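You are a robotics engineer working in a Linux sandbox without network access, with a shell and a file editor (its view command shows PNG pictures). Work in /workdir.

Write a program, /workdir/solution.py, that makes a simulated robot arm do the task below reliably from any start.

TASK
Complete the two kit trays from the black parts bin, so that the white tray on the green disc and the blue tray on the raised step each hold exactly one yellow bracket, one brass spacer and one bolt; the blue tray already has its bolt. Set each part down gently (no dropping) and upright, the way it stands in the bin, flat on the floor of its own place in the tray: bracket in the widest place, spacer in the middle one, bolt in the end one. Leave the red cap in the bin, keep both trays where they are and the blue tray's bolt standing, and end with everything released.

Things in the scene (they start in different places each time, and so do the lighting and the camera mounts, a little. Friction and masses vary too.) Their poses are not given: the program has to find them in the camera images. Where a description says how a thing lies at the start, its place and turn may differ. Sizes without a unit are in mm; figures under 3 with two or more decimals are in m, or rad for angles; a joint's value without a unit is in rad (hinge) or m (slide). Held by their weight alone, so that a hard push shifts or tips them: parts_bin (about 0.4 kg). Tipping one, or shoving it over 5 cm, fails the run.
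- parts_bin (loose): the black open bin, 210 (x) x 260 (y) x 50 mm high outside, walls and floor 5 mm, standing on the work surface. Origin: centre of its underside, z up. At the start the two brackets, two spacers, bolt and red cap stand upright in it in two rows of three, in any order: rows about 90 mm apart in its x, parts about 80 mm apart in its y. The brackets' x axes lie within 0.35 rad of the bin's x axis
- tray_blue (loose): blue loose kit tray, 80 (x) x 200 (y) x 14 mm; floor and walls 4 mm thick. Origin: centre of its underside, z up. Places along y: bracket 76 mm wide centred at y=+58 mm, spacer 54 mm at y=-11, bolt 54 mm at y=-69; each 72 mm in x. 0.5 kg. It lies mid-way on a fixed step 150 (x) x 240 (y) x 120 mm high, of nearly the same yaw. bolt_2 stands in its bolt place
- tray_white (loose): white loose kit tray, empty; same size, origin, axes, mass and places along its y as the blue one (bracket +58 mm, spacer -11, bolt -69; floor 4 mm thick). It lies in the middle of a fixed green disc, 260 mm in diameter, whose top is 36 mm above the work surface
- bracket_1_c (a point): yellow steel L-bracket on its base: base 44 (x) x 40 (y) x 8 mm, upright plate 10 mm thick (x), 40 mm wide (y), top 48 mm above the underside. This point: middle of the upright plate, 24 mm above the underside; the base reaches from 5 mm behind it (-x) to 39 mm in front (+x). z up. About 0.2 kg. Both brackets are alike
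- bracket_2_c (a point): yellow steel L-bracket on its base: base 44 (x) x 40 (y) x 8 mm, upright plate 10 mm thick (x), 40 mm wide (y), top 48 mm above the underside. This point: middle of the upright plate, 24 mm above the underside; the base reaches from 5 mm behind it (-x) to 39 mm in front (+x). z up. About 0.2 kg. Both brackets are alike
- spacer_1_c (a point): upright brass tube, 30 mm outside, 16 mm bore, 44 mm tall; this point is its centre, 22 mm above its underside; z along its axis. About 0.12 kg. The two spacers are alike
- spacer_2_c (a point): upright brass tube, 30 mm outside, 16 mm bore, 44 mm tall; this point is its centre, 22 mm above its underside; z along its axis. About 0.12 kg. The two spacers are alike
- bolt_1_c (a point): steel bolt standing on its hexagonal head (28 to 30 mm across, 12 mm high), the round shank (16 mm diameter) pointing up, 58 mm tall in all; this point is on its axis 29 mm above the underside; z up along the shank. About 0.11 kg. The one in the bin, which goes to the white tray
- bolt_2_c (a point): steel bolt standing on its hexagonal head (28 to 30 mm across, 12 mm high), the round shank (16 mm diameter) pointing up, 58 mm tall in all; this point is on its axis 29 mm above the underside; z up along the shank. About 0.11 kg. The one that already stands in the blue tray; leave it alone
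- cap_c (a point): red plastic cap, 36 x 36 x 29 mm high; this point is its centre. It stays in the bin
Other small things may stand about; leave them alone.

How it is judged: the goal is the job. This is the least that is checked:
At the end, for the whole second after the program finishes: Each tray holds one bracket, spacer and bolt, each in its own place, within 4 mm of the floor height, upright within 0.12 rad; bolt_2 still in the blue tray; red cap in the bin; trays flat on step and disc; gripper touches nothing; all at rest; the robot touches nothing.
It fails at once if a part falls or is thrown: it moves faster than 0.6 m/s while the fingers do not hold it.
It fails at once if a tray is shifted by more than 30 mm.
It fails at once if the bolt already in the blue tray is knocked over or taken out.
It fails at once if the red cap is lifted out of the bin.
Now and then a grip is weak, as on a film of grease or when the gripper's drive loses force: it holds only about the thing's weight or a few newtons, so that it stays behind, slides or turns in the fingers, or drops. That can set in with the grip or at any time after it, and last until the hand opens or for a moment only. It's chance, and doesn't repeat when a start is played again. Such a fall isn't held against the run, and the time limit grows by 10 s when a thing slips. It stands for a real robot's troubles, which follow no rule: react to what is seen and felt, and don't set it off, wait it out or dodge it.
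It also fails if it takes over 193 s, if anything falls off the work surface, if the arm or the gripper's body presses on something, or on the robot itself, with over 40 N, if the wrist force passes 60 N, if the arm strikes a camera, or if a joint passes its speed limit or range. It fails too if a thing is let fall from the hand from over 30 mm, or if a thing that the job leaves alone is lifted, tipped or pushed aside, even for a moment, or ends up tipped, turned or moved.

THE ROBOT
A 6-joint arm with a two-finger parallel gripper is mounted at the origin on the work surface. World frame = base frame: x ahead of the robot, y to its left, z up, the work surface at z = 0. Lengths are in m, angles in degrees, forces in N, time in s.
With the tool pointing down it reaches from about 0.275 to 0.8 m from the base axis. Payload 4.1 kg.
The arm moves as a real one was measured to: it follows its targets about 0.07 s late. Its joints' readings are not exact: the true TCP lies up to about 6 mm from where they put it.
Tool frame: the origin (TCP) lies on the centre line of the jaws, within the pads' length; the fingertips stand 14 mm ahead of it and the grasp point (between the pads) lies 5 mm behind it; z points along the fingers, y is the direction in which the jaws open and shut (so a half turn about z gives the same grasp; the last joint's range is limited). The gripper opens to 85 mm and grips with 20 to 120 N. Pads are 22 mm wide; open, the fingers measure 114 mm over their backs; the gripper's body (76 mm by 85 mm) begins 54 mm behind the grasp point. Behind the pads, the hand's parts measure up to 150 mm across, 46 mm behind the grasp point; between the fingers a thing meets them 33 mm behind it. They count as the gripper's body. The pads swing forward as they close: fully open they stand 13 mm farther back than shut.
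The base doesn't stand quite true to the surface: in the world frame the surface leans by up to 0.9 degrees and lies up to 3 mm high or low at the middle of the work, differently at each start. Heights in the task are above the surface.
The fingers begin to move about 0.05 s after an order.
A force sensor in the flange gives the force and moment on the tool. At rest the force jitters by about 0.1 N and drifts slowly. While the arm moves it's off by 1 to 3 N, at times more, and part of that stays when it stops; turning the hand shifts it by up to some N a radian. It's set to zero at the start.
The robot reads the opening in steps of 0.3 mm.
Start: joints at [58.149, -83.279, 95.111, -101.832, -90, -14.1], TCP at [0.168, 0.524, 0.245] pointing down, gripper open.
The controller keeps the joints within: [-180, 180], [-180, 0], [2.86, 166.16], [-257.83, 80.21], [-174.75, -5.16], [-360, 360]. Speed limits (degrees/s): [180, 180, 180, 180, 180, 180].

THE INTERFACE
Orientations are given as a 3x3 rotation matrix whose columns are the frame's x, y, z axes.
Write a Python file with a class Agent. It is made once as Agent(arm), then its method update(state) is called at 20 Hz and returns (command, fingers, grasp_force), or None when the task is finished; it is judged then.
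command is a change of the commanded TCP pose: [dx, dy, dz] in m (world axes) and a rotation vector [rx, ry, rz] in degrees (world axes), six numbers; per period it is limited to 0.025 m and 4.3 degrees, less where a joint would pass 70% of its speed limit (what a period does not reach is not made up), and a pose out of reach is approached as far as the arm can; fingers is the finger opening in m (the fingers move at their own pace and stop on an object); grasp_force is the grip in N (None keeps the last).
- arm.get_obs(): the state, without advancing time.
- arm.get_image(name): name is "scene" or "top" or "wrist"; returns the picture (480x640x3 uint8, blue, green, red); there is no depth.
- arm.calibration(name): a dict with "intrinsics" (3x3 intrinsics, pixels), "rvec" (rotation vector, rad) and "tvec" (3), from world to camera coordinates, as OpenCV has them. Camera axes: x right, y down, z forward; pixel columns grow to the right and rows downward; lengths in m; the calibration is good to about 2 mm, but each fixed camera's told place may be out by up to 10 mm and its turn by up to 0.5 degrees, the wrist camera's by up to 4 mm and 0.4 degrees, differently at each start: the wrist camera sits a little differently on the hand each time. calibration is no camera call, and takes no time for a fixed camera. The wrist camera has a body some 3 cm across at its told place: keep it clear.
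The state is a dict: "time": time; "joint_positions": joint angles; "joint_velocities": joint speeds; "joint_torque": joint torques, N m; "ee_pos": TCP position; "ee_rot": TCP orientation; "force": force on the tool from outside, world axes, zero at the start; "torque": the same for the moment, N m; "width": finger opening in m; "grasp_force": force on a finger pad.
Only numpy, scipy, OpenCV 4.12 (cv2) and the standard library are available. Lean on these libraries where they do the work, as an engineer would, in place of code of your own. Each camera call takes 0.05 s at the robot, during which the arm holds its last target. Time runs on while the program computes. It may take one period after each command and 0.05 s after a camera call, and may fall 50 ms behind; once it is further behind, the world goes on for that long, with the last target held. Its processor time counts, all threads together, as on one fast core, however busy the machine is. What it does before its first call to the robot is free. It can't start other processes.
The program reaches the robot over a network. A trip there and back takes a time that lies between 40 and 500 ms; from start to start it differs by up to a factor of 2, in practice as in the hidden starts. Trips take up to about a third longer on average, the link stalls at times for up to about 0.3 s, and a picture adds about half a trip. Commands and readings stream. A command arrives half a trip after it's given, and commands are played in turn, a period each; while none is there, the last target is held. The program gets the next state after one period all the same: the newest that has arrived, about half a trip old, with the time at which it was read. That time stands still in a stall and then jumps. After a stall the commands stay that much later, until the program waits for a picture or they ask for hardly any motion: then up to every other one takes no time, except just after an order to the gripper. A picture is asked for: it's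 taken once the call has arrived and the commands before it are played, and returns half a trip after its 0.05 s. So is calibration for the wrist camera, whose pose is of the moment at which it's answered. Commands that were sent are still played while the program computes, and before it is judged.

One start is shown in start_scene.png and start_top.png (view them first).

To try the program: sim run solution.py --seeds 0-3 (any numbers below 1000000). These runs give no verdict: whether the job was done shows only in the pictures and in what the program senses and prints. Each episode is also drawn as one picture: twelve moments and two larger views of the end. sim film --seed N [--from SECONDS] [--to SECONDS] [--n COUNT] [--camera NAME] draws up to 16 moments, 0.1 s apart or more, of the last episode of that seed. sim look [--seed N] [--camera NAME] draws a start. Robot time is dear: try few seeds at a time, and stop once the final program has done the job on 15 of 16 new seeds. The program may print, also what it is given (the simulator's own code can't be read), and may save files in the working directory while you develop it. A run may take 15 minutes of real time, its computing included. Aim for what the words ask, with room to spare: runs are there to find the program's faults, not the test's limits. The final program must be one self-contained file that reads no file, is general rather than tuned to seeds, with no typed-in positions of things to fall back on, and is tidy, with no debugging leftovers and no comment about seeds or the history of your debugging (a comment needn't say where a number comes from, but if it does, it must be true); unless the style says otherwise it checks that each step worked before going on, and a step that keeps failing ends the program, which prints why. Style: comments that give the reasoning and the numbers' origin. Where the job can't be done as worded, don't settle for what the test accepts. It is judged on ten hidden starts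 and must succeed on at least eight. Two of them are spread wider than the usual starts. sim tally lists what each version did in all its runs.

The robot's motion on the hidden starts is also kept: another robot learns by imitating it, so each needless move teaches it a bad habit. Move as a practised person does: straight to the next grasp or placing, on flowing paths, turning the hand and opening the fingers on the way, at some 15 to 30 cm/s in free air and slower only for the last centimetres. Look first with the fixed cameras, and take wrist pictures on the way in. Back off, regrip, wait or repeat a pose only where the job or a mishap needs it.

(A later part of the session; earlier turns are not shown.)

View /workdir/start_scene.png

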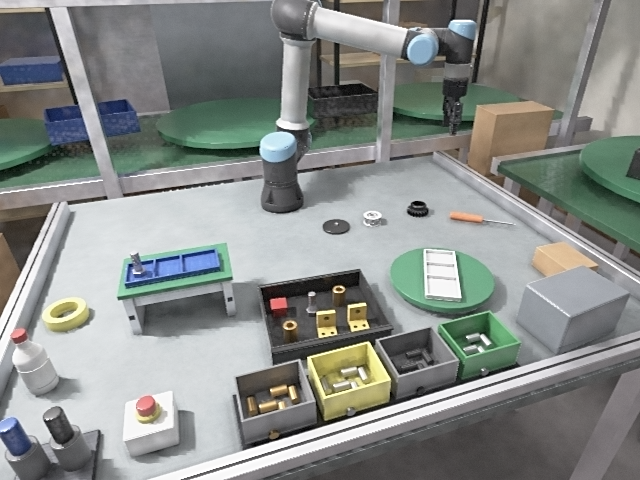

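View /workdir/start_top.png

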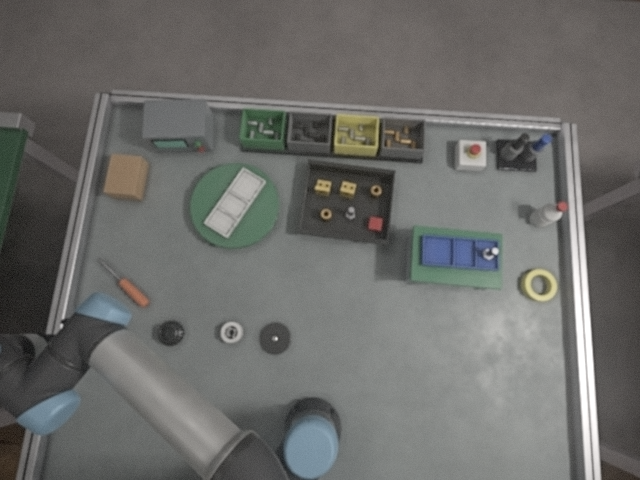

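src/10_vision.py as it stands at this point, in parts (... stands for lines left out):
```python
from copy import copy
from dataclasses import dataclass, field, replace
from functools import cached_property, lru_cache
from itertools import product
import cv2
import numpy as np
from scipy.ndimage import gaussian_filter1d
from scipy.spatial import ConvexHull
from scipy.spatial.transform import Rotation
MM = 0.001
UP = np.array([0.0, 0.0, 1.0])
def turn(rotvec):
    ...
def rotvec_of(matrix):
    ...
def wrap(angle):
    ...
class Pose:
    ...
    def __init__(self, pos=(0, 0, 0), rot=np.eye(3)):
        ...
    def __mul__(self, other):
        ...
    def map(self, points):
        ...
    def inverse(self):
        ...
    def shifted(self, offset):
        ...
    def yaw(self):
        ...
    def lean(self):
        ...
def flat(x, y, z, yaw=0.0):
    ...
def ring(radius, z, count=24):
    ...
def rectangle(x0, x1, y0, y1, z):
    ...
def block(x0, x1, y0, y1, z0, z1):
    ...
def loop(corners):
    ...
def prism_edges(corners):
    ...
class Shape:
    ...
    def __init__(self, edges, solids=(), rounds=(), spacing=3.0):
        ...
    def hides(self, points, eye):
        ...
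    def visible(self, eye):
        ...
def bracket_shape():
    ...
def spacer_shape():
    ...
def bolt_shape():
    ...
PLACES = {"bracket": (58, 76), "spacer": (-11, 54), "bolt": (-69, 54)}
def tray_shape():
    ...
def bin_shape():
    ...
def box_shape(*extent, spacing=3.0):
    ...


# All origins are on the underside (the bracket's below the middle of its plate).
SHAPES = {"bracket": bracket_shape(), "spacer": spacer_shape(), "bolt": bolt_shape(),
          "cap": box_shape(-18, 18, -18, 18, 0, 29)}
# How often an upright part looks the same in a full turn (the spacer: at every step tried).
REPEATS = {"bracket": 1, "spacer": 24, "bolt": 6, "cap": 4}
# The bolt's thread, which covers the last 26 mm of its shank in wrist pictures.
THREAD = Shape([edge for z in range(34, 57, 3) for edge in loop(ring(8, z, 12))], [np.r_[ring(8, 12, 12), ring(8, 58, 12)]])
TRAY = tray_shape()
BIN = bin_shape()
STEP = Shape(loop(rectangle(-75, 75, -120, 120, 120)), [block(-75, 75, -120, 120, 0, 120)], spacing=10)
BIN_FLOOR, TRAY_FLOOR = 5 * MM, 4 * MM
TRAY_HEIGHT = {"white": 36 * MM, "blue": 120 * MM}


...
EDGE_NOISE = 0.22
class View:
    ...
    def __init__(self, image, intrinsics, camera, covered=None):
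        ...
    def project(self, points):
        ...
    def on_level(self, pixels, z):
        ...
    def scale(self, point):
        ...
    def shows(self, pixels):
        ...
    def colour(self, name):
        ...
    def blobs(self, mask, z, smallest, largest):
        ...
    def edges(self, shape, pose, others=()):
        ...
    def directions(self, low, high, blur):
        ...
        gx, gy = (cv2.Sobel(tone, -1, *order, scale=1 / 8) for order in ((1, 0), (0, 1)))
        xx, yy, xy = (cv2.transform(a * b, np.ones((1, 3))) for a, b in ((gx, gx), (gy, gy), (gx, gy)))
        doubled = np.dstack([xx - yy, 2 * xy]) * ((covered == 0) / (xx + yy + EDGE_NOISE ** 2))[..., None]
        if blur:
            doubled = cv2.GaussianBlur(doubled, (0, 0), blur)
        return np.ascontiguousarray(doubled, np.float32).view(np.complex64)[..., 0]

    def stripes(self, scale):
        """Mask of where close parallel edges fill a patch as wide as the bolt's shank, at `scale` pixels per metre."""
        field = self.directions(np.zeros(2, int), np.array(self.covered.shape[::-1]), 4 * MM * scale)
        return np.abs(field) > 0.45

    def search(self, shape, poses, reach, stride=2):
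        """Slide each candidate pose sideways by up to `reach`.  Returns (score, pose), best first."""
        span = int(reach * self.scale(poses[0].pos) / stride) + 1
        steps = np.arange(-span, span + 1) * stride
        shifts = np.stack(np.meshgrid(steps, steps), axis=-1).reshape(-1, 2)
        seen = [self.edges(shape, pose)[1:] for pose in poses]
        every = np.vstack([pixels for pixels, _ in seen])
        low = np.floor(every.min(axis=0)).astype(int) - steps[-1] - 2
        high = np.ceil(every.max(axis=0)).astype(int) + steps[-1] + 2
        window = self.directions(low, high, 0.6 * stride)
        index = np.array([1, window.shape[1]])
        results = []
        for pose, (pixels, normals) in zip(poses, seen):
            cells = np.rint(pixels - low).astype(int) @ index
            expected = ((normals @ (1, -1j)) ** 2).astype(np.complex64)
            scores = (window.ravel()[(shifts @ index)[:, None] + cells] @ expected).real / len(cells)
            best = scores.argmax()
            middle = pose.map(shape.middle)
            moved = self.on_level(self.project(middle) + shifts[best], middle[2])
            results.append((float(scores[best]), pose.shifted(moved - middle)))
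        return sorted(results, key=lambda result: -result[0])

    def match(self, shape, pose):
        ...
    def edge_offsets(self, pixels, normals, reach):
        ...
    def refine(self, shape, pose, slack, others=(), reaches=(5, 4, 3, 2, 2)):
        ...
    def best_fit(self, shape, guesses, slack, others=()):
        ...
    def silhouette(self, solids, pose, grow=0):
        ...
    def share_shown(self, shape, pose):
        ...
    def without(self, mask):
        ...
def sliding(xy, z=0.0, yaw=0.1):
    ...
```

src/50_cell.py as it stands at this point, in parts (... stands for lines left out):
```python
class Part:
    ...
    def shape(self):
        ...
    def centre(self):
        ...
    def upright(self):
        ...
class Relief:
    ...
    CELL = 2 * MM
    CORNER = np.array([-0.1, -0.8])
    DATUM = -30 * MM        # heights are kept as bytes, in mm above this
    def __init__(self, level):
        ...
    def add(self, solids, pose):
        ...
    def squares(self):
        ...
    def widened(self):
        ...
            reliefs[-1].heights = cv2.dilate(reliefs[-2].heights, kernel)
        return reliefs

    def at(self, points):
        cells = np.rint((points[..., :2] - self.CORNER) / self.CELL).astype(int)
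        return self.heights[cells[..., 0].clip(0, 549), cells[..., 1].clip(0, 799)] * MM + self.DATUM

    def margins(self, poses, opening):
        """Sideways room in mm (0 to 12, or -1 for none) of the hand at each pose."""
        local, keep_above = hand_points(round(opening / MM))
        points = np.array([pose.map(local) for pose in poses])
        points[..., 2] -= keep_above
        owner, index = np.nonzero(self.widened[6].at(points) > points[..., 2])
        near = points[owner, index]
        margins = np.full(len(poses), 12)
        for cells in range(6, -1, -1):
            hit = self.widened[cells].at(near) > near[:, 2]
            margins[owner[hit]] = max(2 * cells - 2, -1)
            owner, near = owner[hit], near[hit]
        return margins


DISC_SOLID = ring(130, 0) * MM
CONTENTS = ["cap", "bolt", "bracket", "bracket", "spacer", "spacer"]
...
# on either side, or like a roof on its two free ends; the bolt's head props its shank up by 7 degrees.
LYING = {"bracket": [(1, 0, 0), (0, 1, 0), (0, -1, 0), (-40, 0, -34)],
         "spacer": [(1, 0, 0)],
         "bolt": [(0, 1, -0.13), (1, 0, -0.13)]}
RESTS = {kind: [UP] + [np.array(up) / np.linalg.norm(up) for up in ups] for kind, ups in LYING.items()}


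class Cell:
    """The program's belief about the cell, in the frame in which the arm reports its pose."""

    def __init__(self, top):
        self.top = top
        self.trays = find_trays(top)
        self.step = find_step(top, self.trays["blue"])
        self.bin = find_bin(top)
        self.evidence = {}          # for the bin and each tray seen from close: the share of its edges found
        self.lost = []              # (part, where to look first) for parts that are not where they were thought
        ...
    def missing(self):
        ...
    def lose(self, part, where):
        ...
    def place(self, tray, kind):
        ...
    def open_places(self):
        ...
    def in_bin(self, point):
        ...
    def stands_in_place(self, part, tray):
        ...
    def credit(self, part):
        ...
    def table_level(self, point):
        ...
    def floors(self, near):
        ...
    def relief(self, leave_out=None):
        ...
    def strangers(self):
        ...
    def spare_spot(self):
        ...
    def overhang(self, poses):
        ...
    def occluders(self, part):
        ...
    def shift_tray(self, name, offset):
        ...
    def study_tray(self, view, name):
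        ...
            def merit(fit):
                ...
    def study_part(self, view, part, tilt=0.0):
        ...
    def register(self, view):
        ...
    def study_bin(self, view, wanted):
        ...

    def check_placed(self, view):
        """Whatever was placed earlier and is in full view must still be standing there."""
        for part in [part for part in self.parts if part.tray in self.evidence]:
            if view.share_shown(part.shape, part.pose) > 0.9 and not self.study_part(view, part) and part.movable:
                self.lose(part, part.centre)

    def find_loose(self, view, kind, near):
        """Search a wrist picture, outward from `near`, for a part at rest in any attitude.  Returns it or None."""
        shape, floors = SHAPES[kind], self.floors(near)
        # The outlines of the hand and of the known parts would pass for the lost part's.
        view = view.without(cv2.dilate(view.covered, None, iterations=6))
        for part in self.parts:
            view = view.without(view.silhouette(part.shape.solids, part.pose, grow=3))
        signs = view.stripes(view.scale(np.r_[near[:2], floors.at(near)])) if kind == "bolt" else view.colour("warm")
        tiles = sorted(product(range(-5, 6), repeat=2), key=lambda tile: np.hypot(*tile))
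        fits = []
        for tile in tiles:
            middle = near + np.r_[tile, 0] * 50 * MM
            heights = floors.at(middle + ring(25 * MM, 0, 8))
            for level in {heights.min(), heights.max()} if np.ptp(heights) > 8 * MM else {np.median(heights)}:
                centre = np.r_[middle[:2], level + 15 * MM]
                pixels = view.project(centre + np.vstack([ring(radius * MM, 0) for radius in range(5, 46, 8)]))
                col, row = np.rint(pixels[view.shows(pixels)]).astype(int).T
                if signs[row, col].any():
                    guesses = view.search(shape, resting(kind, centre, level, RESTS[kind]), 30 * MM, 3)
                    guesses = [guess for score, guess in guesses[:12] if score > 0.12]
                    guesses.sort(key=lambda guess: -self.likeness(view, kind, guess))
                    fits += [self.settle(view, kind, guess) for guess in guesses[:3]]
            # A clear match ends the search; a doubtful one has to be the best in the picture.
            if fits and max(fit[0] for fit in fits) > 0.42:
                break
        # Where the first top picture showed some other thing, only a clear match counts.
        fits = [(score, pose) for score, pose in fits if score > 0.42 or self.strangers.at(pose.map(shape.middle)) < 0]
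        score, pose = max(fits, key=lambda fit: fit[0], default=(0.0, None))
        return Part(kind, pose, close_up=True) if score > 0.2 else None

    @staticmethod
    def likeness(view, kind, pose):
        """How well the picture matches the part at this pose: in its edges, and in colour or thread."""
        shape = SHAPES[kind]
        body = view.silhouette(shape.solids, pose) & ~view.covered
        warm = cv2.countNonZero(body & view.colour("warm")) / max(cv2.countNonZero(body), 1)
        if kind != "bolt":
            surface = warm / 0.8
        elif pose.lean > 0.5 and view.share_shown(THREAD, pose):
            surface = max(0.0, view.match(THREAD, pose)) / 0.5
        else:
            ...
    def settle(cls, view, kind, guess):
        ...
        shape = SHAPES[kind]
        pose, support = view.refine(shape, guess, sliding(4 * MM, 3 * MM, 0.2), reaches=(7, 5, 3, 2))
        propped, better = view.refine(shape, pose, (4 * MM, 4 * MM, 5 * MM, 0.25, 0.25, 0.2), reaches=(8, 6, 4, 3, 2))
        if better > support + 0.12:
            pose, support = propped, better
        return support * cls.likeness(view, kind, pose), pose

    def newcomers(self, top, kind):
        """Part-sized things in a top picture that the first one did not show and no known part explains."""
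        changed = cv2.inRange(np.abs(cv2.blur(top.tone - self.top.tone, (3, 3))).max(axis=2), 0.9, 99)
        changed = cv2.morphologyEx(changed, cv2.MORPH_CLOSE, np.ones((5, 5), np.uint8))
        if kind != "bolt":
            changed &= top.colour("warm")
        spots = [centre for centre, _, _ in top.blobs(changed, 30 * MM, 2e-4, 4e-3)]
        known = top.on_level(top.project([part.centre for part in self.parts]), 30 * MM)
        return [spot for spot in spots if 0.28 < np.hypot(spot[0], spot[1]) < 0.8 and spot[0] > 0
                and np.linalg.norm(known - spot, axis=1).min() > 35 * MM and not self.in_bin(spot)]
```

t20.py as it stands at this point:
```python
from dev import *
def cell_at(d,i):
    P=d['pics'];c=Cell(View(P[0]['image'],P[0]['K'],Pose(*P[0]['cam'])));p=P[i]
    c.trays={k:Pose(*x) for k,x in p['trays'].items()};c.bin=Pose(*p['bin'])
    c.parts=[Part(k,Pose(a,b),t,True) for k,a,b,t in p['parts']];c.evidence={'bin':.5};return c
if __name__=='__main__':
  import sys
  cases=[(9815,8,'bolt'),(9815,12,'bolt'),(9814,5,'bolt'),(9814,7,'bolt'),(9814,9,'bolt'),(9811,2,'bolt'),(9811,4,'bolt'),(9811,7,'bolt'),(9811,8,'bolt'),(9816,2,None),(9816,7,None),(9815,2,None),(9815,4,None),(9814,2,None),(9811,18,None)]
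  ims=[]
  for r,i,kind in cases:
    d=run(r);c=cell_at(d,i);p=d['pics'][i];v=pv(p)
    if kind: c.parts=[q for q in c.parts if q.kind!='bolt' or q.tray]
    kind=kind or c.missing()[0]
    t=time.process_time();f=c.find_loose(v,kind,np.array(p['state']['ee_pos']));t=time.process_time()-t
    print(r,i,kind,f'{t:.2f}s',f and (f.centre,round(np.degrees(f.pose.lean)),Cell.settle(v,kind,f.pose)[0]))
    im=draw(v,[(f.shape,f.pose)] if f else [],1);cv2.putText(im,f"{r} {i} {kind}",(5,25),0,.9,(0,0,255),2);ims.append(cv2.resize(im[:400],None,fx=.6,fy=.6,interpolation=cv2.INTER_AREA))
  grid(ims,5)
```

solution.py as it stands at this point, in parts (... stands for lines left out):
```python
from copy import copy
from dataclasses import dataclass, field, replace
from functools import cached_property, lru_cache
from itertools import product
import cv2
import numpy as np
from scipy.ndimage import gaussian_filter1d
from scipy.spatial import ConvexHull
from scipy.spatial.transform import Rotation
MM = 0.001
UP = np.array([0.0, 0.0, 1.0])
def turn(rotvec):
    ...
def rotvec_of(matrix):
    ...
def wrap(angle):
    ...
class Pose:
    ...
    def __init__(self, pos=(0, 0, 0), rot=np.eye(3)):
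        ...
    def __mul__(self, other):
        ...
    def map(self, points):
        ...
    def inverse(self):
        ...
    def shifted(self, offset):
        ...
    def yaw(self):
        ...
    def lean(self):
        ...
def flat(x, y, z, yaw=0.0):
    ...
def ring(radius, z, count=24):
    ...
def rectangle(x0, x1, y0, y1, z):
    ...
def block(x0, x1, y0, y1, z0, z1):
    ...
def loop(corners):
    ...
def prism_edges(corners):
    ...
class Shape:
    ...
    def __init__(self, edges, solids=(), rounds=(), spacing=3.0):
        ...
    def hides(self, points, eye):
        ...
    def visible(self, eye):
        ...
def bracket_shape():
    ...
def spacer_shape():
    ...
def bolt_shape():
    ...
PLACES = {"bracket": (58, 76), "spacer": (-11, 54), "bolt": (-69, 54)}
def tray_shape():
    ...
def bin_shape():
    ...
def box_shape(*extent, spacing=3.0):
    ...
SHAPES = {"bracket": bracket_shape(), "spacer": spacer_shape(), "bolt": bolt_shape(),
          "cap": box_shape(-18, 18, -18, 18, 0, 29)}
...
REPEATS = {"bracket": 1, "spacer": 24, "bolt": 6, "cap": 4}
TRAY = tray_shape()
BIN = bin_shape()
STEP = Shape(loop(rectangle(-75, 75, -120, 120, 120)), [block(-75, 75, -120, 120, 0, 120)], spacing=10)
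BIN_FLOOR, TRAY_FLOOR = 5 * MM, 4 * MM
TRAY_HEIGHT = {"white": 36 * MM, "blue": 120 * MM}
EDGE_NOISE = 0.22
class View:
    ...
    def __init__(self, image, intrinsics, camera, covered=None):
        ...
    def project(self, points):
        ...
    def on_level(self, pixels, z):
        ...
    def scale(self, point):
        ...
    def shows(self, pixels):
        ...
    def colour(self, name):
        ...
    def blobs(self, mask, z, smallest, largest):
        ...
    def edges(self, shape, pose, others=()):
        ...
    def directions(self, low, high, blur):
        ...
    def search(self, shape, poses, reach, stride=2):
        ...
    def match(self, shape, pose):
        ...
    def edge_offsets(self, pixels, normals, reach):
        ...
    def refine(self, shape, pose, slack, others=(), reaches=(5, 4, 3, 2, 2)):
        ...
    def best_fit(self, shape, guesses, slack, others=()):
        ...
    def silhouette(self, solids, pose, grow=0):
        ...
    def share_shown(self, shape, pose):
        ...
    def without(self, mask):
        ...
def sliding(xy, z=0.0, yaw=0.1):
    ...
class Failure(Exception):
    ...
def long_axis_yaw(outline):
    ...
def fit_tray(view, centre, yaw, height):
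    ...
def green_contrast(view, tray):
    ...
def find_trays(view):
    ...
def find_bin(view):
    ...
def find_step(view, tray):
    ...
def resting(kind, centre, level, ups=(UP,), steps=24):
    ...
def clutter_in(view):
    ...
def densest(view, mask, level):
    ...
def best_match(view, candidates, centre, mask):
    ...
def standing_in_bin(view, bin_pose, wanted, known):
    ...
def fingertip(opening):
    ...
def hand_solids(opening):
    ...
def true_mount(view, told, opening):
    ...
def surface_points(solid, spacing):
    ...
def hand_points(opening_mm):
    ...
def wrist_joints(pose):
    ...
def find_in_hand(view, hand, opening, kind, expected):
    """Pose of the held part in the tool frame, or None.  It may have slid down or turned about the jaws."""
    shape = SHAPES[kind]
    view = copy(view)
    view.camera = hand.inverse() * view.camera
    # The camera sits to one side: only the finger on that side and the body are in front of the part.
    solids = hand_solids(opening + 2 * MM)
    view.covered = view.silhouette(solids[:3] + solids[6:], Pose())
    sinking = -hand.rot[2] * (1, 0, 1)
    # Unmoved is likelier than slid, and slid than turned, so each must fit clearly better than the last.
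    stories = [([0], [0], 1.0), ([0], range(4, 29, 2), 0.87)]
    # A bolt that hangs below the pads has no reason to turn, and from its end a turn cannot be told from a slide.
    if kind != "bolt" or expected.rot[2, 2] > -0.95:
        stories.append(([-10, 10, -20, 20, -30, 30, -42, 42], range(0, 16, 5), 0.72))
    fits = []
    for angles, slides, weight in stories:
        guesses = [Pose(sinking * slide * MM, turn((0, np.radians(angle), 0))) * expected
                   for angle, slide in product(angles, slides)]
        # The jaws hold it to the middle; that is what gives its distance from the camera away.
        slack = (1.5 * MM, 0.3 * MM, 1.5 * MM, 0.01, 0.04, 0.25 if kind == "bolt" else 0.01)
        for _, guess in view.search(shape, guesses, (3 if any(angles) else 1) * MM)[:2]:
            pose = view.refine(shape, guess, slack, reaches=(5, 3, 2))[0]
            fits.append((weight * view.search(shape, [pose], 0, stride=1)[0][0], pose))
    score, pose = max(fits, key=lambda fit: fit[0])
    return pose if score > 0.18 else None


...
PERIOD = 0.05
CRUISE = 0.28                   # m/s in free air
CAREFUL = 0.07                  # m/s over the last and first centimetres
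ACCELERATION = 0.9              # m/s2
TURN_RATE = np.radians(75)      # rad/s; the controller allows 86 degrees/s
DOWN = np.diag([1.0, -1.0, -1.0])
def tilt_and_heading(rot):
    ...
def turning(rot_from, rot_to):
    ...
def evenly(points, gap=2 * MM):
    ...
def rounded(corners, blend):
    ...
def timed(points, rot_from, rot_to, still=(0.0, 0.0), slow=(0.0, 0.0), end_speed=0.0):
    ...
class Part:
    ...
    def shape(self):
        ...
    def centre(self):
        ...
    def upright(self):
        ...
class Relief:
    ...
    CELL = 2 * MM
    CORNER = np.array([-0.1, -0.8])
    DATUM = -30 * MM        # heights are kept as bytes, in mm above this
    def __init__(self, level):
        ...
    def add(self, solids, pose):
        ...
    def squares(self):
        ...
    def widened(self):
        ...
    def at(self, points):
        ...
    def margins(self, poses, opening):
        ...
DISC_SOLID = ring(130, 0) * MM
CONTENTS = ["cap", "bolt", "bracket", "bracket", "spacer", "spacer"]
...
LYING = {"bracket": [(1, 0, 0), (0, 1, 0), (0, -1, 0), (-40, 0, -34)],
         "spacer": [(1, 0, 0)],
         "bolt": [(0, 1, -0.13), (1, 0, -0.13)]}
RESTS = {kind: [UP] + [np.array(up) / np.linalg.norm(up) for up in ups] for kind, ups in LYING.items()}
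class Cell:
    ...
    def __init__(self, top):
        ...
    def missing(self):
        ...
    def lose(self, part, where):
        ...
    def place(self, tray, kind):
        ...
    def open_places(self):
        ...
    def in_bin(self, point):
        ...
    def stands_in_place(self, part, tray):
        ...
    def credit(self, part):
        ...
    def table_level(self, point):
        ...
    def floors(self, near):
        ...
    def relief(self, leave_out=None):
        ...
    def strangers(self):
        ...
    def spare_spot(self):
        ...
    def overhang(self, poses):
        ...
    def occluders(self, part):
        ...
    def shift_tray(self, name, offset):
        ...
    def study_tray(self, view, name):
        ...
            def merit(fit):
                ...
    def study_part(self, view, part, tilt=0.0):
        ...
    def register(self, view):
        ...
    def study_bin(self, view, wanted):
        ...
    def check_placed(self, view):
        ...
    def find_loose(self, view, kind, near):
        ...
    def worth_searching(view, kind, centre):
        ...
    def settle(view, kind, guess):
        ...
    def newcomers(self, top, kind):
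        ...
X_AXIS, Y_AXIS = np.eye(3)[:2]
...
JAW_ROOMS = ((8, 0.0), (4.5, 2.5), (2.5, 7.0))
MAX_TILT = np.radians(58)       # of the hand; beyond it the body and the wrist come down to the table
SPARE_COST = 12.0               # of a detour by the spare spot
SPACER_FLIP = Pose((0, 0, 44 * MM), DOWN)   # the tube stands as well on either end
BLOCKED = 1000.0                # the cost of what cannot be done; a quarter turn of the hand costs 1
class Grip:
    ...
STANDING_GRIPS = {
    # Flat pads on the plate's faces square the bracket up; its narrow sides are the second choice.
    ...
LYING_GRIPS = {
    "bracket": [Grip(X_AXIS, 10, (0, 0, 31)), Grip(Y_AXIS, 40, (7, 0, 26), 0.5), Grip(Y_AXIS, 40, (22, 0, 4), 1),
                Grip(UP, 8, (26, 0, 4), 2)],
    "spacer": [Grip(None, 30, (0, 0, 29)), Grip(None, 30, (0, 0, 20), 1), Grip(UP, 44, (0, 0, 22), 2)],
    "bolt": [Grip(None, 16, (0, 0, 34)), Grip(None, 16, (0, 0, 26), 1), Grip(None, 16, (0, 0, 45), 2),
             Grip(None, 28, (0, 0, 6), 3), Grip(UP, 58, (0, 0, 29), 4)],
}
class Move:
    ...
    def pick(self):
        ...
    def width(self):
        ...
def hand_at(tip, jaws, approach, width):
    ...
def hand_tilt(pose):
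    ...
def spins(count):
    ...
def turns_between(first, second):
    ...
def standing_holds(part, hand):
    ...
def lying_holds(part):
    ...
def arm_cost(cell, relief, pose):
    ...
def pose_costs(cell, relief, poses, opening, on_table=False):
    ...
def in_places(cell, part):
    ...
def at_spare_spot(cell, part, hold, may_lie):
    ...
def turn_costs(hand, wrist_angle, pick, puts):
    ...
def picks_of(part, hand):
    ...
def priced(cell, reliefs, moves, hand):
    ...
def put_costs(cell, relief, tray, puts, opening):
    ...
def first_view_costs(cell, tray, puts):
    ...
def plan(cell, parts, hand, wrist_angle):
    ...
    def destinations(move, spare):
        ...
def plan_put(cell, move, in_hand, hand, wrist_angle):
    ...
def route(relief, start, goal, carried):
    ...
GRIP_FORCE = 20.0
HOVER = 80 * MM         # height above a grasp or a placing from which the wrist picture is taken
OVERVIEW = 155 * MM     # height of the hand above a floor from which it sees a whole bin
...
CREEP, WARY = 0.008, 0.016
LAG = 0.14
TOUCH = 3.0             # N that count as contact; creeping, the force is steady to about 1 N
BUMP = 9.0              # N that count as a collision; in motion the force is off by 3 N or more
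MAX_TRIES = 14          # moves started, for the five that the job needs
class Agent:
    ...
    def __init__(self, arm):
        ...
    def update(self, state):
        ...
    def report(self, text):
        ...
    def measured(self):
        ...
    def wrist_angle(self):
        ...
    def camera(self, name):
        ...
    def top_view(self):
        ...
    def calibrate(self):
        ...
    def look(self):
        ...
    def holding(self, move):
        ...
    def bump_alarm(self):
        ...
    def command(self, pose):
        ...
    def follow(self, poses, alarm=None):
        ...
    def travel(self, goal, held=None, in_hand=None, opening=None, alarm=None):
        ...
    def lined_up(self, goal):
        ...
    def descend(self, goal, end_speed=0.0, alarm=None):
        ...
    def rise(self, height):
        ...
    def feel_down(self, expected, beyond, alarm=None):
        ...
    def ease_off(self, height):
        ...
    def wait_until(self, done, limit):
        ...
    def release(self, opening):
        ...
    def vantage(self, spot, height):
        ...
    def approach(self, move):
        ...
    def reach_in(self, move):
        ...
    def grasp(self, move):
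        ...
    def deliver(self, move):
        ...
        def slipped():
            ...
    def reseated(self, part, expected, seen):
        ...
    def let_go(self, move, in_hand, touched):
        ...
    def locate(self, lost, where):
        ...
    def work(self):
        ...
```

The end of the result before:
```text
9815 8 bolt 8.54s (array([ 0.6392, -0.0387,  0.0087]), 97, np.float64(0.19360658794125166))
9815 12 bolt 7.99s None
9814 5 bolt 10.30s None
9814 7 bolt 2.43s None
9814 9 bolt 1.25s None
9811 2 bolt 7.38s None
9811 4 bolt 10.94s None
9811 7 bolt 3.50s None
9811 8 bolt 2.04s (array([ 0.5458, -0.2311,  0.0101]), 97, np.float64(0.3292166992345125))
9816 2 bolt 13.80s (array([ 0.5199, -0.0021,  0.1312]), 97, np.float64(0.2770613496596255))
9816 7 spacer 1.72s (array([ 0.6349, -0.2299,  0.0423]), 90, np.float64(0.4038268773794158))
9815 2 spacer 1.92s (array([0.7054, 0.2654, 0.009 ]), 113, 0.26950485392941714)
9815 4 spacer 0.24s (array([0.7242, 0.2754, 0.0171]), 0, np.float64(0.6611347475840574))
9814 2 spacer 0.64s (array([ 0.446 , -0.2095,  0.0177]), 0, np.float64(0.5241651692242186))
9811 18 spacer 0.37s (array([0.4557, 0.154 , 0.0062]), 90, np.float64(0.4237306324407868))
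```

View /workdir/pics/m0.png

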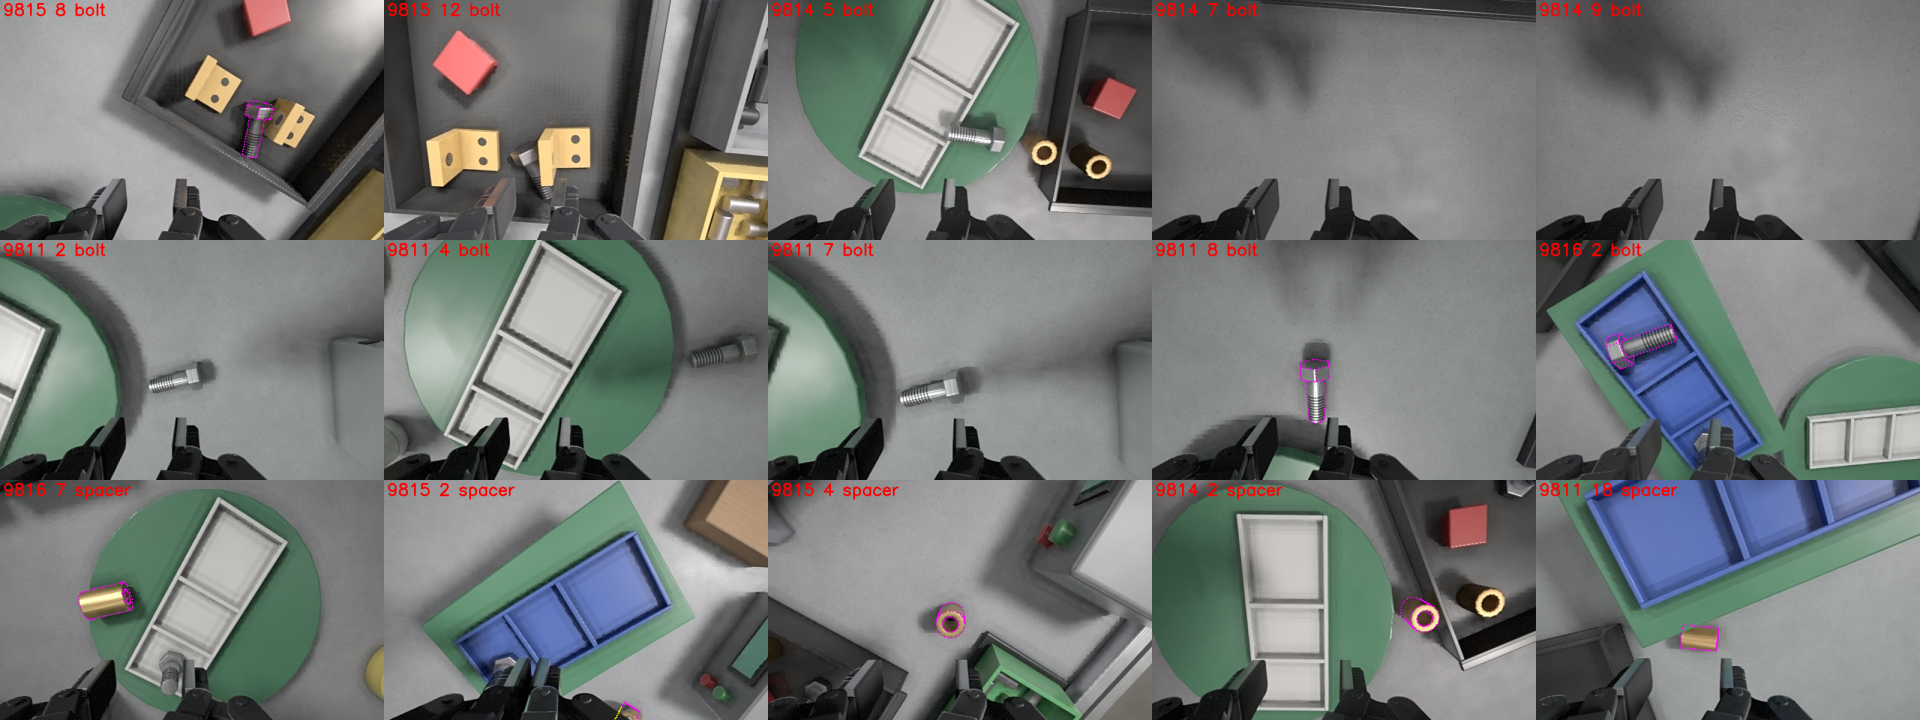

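```bash
cd /workdir && cat > t21.py <<'E'
from t20 import *
cases=[(9815,8),(9815,12),(9814,5),(9814,7),(9811,2),(9811,4),(9811,7),(9811,8),(9816,2)]
for r,i in cases:
    d=run(r);c=cell_at(d,i);p=d['pics'][i];v=pv(p);near=np.array(p['state']['ee_pos']);fl=c.floors(near)
    v=v.without(cv2.dilate(v.covered,None,iterations=6))
    g=np.sqrt(v.image.mean(axis=2,dtype=np.float32));t=time.process_time()
    F=np.fft.fft2(g);fy,fx=np.meshgrid(np.fft.fftfreq(480),np.fft.fftfreq(640),indexing='ij')
    out=[]
    lv=0.13 if r==9816 else 0.05 if (r,i)==(9814,5) else 0.015
    sc=v.scale(np.r_[near[:2],lv])
    for pitch in (2.6,2.9,3.2,3.5,3.8):
      best=(0,)
      for a in np.arange(18)*np.pi/18:
        f=1/(pitch*MM*sc);sg=4.5*MM*sc
        R=np.abs(np.fft.ifft2(F*np.exp(-2*(np.pi*sg)**2*((fx-f*np.cos(a))**2+(fy-f*np.sin(a))**2))))*(v.covered==0)
        R[:12]=0;R[-12:]=0;R[:,:12]=0;R[:,-12:]=0
        _,m,_,px=cv2.minMaxLoc(R)
        best=max(best,(round(m,2),px,round(np.degrees(a))))
      out.append((pitch,best))
    print(r,i,round(sc),out, c.strangers.at(v.on_level(out[2][1][1],lv)))
E
python3 t21.py
```

```text
9815 8 1542 [(2.6, (0.45, (414, 250), 110)), (2.9, (0.57, (421, 234), 100)), (3.2, (0.42, (341, 174), 120)), (3.5, (0.46, (344, 175), 120)), (3.8, (0.51, (443, 180), 90))] -0.03
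9815 12 1754 [(2.6, (0.45, (267, 319), 70)), (2.9, (0.51, (543, 372), 20)), (3.2, (0.65, (543, 370), 20)), (3.5, (0.71, (544, 368), 20)), (3.8, (0.73, (613, 131), 20))] 0.08
9814 5 1559 [(2.6, (0.31, (480, 320), 10)), (2.9, (0.49, (324, 226), 10)), (3.2, (0.57, (318, 225), 10)), (3.5, (0.43, (488, 340), 90)), (3.8, (0.49, (490, 339), 90))] -0.03
9814 7 1762 [(2.6, (0.31, (450, 13), 90)), (2.9, (0.49, (471, 17), 90)), (3.2, (0.55, (470, 18), 90)), (3.5, (0.57, (461, 16), 90)), (3.8, (0.55, (462, 14), 90))] -0.03
9811 2 1512 [(2.6, (0.39, (267, 244), 160)), (2.9, (0.61, (272, 238), 170)), (3.2, (0.52, (222, 439), 80)), (3.5, (0.56, (222, 439), 80)), (3.8, (0.6, (222, 438), 80))] -0.03
9811 4 1539 [(2.6, (0.36, (216, 440), 80)), (2.9, (0.43, (219, 440), 80)), (3.2, (0.57, (535, 199), 170)), (3.5, (0.64, (541, 197), 170)), (3.8, (0.59, (206, 440), 80))] -0.03
9811 7 1803 [(2.6, (0.47, (241, 265), 160)), (2.9, (0.65, (250, 258), 170)), (3.2, (0.52, (209, 440), 80)), (3.5, (0.59, (209, 440), 80)), (3.8, (0.66, (210, 440), 80))] -0.03
9811 8 1763 [(2.6, (0.72, (272, 281), 90)), (2.9, (0.57, (272, 271), 90)), (3.2, (0.46, (207, 440), 80)), (3.5, (0.54, (208, 440), 80)), (3.8, (0.62, (210, 440), 80))] -0.03
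9816 2 1698 [(2.6, (0.19, (454, 361), 0)), (2.9, (0.4, (217, 158), 160)), (3.2, (0.75, (207, 161), 160)), (3.5, (0.76, (205, 161), 160)), (3.8, (0.59, (219, 157), 160))] -0.03
```

```bash
cd /workdir && cat > t21.py <<'E'
from t20 import *
cases=[(9815,8),(9815,12),(9814,5),(9814,7),(9811,2),(9811,4),(9811,7),(9811,8),(9816,2)]
ims=[]
for r,i in cases:
    d=run(r);c=cell_at(d,i);p=d['pics'][i];v=pv(p);near=np.array(p['state']['ee_pos']);fl=c.floors(near)
    v=v.without(cv2.dilate(v.covered,None,iterations=6))
    g=np.sqrt(v.image.mean(axis=2,dtype=np.float32));t=time.process_time()
    # stripes: much fine-scale oriented gradient with alternating sign
    lv=0.13 if r==9816 else 0.05 if (r,i)==(9814,5) else 0.015
    sc=v.scale(np.r_[near[:2],lv]);sg=3.5*MM*sc
    g=cv2.GaussianBlur(g,(0,0),0.6)
    best=np.zeros_like(g);ang=np.zeros_like(g)
    gx,gy=(cv2.Sobel(g,-1,*o,scale=1/8) for o in ((1,0),(0,1)))
    n=int(14*MM*sc)|1
    for a in np.arange(12)*np.pi/12:
        al=gx*np.cos(a)+gy*np.sin(a);ac=-gx*np.sin(a)+gy*np.cos(a)
        R=np.minimum(cv2.blur(al.clip(0,0.4),(n,n)),cv2.blur((-al).clip(0,0.4),(n,n)))-0.5*cv2.blur(np.abs(ac).clip(0,.4),(n,n))
        ang[R>best]=a;best=np.maximum(best,R)
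    best*=(v.covered==0);out=[];b=best.copy()
    for k in range(4):
        _,m,_,px=cv2.minMaxLoc(b);out.append((round(m,3),px,round(np.degrees(ang[px[1],px[0]]))));cv2.circle(b,px,n*2,0,-1)
    print(r,i,f'{time.process_time()-t:.2f}',out)
E
python3 t21.py
```

```text
9815 8 0.18 [(0.112, (618, 405), 45), (0.097, (428, 210), 15), (0.088, (256, 105), 30), (0.087, (312, 0), 30)]
9815 12 0.16 [(0.119, (593, 341), 90), (0.108, (570, 386), 15), (0.098, (170, 135), 30), (0.097, (610, 197), 90)]
9814 5 0.16 [(0.127, (372, 110), 30), (0.126, (278, 269), 30), (0.126, (394, 72), 30), (0.119, (223, 193), 120)]
9814 7 0.17 [(0.109, (307, 0), 90), (0.096, (256, 3), 90), (0.08, (357, 2), 90), (0.067, (478, 19), 90)]
9811 2 0.16 [(0.124, (21, 107), 120), (0.112, (65, 132), 120), (0.104, (66, 203), 30), (0.096, (45, 255), 15)]
9811 4 0.17 [(0.132, (169, 210), 30), (0.118, (127, 292), 30), (0.114, (251, 178), 120), (0.11, (239, 68), 30)]
9811 7 0.17 [(0.096, (4, 189), 15), (0.077, (281, 262), 75), (0.053, (2, 139), 120), (0.051, (598, 164), 75)]
9811 8 0.16 [(0.095, (279, 248), 0), (0.076, (639, 349), 15), (0.047, (260, 355), 105), (0.038, (273, 198), 90)]
9816 2 0.16 [(0.113, (450, 354), 0), (0.1, (105, 117), 60), (0.099, (163, 173), 75), (0.098, (517, 349), 0)]
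```

```bash
cd /workdir && cat > t21.py <<'E'
from t20 import *
cases=[(9815,8),(9815,12),(9814,5),(9814,7),(9811,2),(9811,4),(9811,7),(9811,8),(9816,2)]
ims=[]
for r,i in cases:
    d=run(r);c=cell_at(d,i);p=d['pics'][i];v=pv(p);near=np.array(p['state']['ee_pos']);fl=c.floors(near)
    v=v.without(cv2.dilate(v.covered,None,iterations=6))
    g=np.sqrt(v.image.mean(axis=2,dtype=np.float32));t=time.process_time()
    lv=0.13 if r==9816 else 0.05 if (r,i)==(9814,5) else 0.015
    sc=v.scale(np.r_[near[:2],lv]);sg=3.5*MM*sc
    best=np.zeros_like(g);ang=np.zeros_like(g)
    x=np.arange(-int(2.5*sg),int(2.5*sg)+1);bell=np.exp(-.5*(x/sg)**2);bell/=bell.sum()
    def amp(f,a):
        kx,ky=(bell*np.exp(2j*np.pi*f*x*cc) for cc in (np.cos(a),np.sin(a)))
        re=cv2.sepFilter2D(g,-1,kx.real,ky.real)-cv2.sepFilter2D(g,-1,kx.imag,ky.imag)
        im=cv2.sepFilter2D(g,-1,kx.real,ky.imag)+cv2.sepFilter2D(g,-1,kx.imag,ky.real)
        return cv2.magnitude(re,im)
    for a in np.arange(12)*np.pi/12:
        f=1/(3*MM*sc);R=amp(f,a)-amp(f*.55,a)
        ang[R>best]=a;best=np.maximum(best,R)
    best*=(v.covered==0);out=[];b=best.copy()
    for k in range(4):
        _,m,_,px=cv2.minMaxLoc(b);out.append((round(m,2),px,round(np.degrees(ang[px[1],px[0]]))));cv2.circle(b,px,30,0,-1)
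    print(r,i,f'{time.process_time()-t:.2f}',out)
E
python3 t21.py
```

```text
9815 8 0.40 [(0.66, (420, 232), 105), (0.32, (409, 260), 105), (0.19, (324, 165), 120), (0.13, (493, 299), 150)]
9815 12 0.42 [(0.21, (255, 299), 75), (0.17, (272, 324), 75), (0.13, (402, 270), 150), (0.13, (376, 337), 135)]
9814 5 0.41 [(0.66, (316, 220), 0), (0.29, (342, 235), 15), (0.18, (404, 40), 120), (0.15, (483, 265), 15)]
9814 7 0.43 [(0.35, (289, 0), 90), (0.31, (633, 0), 90), (0.26, (354, 0), 90), (0.24, (203, 0), 90)]
9811 2 0.41 [(0.73, (278, 239), 165), (0.16, (248, 238), 0), (0.11, (564, 479), 90), (0.08, (220, 440), 15)]
9811 4 0.41 [(0.54, (532, 197), 165), (0.25, (558, 182), 150), (0.15, (232, 164), 120), (0.14, (133, 273), 30)]
9811 7 0.42 [(0.76, (251, 260), 165), (0.13, (2, 148), 90), (0.13, (219, 257), 0), (0.1, (10, 222), 0)]
9811 8 0.43 [(0.7, (272, 272), 90), (0.16, (260, 300), 90), (0.08, (203, 440), 0), (0.08, (288, 227), 0)]
9816 2 0.41 [(0.61, (192, 172), 150), (0.49, (214, 151), 165), (0.11, (505, 292), 90), (0.11, (279, 304), 90)]
```

```bash
cd /workdir && python3 - <<'E'
s=open('/workdir/src/10_vision.py').read()
a=s.index('    def stripes');b=s.index('    def search(self')
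s=s[:a]+'''    def threads(self):
        """(pixel, direction of the axis in the picture) of patches striped like the bolt's thread, clearest first.

        A bank of Gabor filters, applied to the spectrum at a quarter of the resolution.  A plain edge answers
        more strongly at twice the pitch, so that answer is taken off.  In sample pictures a thread then gave
        over 0.5 and all else under 0.35.
        """
        height, width = self.covered.shape
        spectrum = np.fft.fft2(np.sqrt(self.image.mean(axis=2)))
        rows, cols = (np.rint(np.fft.fftfreq(size // 4, 4 / size)).astype(int) for size in (height, width))
        squared = np.add.outer((rows / height) ** 2, (cols / width) ** 2)

        def answer(angle, pitch, spread):
            row, col = round(height * np.sin(angle) / pitch), round(width * np.cos(angle) / pitch)
            band = spectrum[np.ix_(rows + row, cols + col)] * np.exp(-2 * (np.pi * spread) ** 2 * squared)
            return np.abs(np.fft.ifft2(band)) / 16

        # The 3 mm pitch is 4 to 8 pixels at the heights from which the hand looks.
        bank = list(product(np.radians(np.arange(0, 180, 15)), (4.2, 5.2, 6.5, 8)))
        answers = np.array([answer(angle, pitch, 1.2 * pitch) - answer(angle, 1.8 * pitch, 1.2 * pitch)
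                            for angle, pitch in bank])
        best = np.pad((answers.max(axis=0) * (self.covered[::4, ::4] == 0))[3:-3, 3:-3], 3)
        peaks = np.argwhere((best > 0.33) & (best == cv2.dilate(best, np.ones((15, 15)))))
        return [(4.0 * peak[::-1], bank[answers[:, peak[0], peak[1]].argmax()][0])
                for peak in sorted(peaks, key=lambda peak: -best[peak[0], peak[1]])]

'''+s[b:]
a=s.index("# The bolt's thread, which");b=s.index('TRAY = tray_shape()')
s=s[:a]+s[b:]
open('/workdir/src/10_vision.py','w').write(s)
s=open('/workdir/src/50_cell.py').read()
a=s.index('    def find_loose');b=s.index('    def newcomers')
s=s[:a]+'''    def find_loose(self, view, kind, near):
        """Search a wrist picture, outward from `near`, for a part at rest in any attitude.  Returns it or None."""
        shape, floors = SHAPES[kind], self.floors(near)
        # The outlines of the hand and of the known parts would pass for the lost part's.
        view = view.without(cv2.dilate(view.covered, None, iterations=6))
        for part in self.parts:
            view = view.without(view.silhouette(part.shape.solids, part.pose, grow=3))
        if kind == "bolt":
            # On the grey table its outline is faint, but nothing else there has a thread.
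            for pixel, angle in view.threads()[:3]:
                guesses = bolts_by_thread(view, floors, pixel, angle)
                fits = [settle(view, kind, guess) for _, guess in view.search(shape, guesses, 6 * MM)[:6]] if guesses else []
                score, pose = max(fits, key=lambda fit: fit[0], default=(0.0, None))
                if score > 0.12 and self.strangers.at(pose.map(shape.middle)) < 0:
                    return Part(kind, pose, close_up=True)
        # A bolt that still stands has not gone far.
        span, ups = (1, [UP]) if kind == "bolt" else (5, RESTS[kind])
        fits = []
        for tile in sorted(product(range(-span, span + 1), repeat=2), key=lambda tile: np.hypot(*tile)):
            middle = near + np.r_[tile, 0] * 50 * MM
            for level in floors.levels_near(middle):
                centre = np.r_[middle[:2], level + 15 * MM]
                pixels = view.project(centre + np.vstack([ring(radius * MM, 0, 12) for radius in (8, 16, 24, 32)]))
                col, row = np.rint(pixels[view.shows(pixels)]).astype(int).T
                if len(col) > 20 and (kind == "bolt" or view.colour("warm")[row, col].any()):
                    guesses = view.search(shape, resting(kind, centre, level, ups), 30 * MM, 3)
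                    fits += [settle(view, kind, guess) for score, guess in guesses[:4] if score > 0.15]
            # A clear match ends the search; a doubtful one has to be the best in the picture.
            if fits and max(fit[0] for fit in fits) > 0.42:
                break
        # Where the first top picture showed some other thing, only a clear match counts.
        fits = [(score, pose) for score, pose in fits if score > 0.42 or self.strangers.at(pose.map(shape.middle)) < 0]
        score, pose = max(fits, key=lambda fit: fit[0], default=(0.0, None))
        return Part(kind, pose, close_up=True) if score > (0.33 if kind == "bolt" else 0.25) else None

'''+s[b:]
s=s.replace('''    def margins(self, poses, opening):''','''    def levels_near(self, point):
        """The height at the point; both heights where there is a ledge within 25 mm."""
        heights = self.at(point + ring(25 * MM, 0, 8))
        return [heights.min(), heights.max()] if np.ptp(heights) > 8 * MM else [np.median(heights)]

    def margins(self, poses, opening):''')
s=s.replace('''

class Cell:
''','''

def bolts_by_thread(view, floors, pixel, angle):
    """Poses of a lying bolt with its thread at the pixel: head to either side, flat or with one end propped up."""
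    poses, thread = [], np.array([0, 0, 45 * MM])
    ray = np.array([view.on_level(pixel, z) for z in np.arange(0.15, -0.03, -0.002)])
    hit = ray[np.argmax(ray[:, 2] < floors.at(ray) + 10 * MM)]
    along = view.on_level(pixel + 10 * np.array([np.cos(angle), np.sin(angle)]), hit[2]) - hit
    # A tray's 10 mm wall under the tip lifts the shank to 7 degrees; under the head it dips it to 20.
    for level, yaw, slope, roll in product(floors.levels_near(hit), (-8, 0, 8, 172, 180, 188), (-20, -7, 7), (0, 30)):
        rot = Rotation.from_euler("zyz", (roll, 90 - slope, np.degrees(np.arctan2(along[1], along[0])) + yaw), True).as_matrix()
        height = rot[2] @ thread - (np.vstack(SHAPES["bolt"].solids) @ rot[2]).min()
        poses.append(Pose(view.on_level(pixel, level + height) - rot @ thread, rot))
    return poses


def settle(view, kind, guess):
    """Refine a guess at a loose part, lying flat or propped up on something.  Returns (score, pose)."""
    shape = SHAPES[kind]
    pose, support = view.refine(shape, guess, sliding(4 * MM, 3 * MM, 0.2), reaches=(7, 5, 3, 2))
    propped, better = view.refine(shape, pose, (4 * MM, 4 * MM, 5 * MM, 0.25, 0.25, 0.2), reaches=(8, 6, 4, 3, 2))
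    if better > support + 0.12:
        pose, support = propped, better
    body = view.silhouette(shape.solids, pose) & ~view.covered
    warm = cv2.countNonZero(body & view.colour("warm")) / max(cv2.countNonZero(body), 1)
    coloured = 1 - warm if kind == "bolt" else min(1.0, warm / 0.8)
    return support * coloured * view.match(shape, pose), pose


class Cell:
''')
s=s.replace('view.search(shape, guesses, 6 * MM)[:6]] if guesses else []','view.search(shape, guesses, 6 * MM)[:6]]').replace('''                score, pose = max(fits, key=lambda fit: fit[0], default=(0.0, None))
                if score > 0.12''','''                score, pose = max(fits, key=lambda fit: fit[0])
                if score > 0.12''')
open('/workdir/src/50_cell.py','w').write(s)
E
sed -i 's/Cell.settle(v,kind,f.pose)\[0\]/settle(v,kind,f.pose)[0],v.match(f.shape,f.pose),c.study_part(v,f,.05)/' t20.py; python3 t20.py
```

View /workdir/pics/m0.png

```text
9815 8 bolt 0.56s (array([ 0.6389, -0.0388,  0.0098]), 97, np.float64(0.34690607558452746), np.float64(0.5100776553153992), True)
9815 12 bolt 0.54s (array([ 0.6433, -0.0441,  0.0141]), 79, np.float64(0.1332603113413726), np.float64(0.366707654375779), False)
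9814 5 bolt 0.52s (array([ 0.4617, -0.1288,  0.046 ]), 81, np.float64(0.28660888142530894), np.float64(0.465931236743927), True)
9814 7 bolt 0.27s None
9814 9 bolt 0.24s None
9811 2 bolt 0.48s (array([ 0.5484, -0.2306,  0.0059]), 97, np.float64(0.31702836766901576), np.float64(0.4849131107330322), True)
9811 4 bolt 0.49s (array([ 0.5496, -0.2233,  0.002 ]), 96, np.float64(0.30610264913614316), np.float64(0.4561947286128998), True)
9811 7 bolt 0.46s (array([ 0.5477, -0.2306,  0.0091]), 97, np.float64(0.2961604516874772), np.float64(0.4571259915828705), True)
9811 8 bolt 0.47s (array([ 0.5461, -0.2306,  0.0114]), 97, np.float64(0.46236281665035506), np.float64(0.580801784992218), True)
9816 2 bolt 0.46s (array([ 0.5201, -0.0022,  0.1318]), 99, np.float64(0.40911302286598783), np.float64(0.5344817638397217), True)
9816 7 spacer 1.05s (array([ 0.6349, -0.2299,  0.0423]), 90, np.float64(0.4038268773794158), np.float64(0.5685509443283081), True)
9815 2 spacer 0.86s None
9815 4 spacer 0.25s (array([0.7242, 0.2754, 0.0171]), 0, np.float64(0.6611347475840574), np.float64(0.7810829877853394), True)
9814 2 spacer 0.69s (array([ 0.4459, -0.2095,  0.0174]), 0, np.float64(0.5249119605641717), np.float64(0.7308555841445923), True)
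9811 18 spacer 0.40s (array([0.4557, 0.154 , 0.0062]), 90, np.float64(0.4237306324407868), np.float64(0.6006230115890503), True)
```

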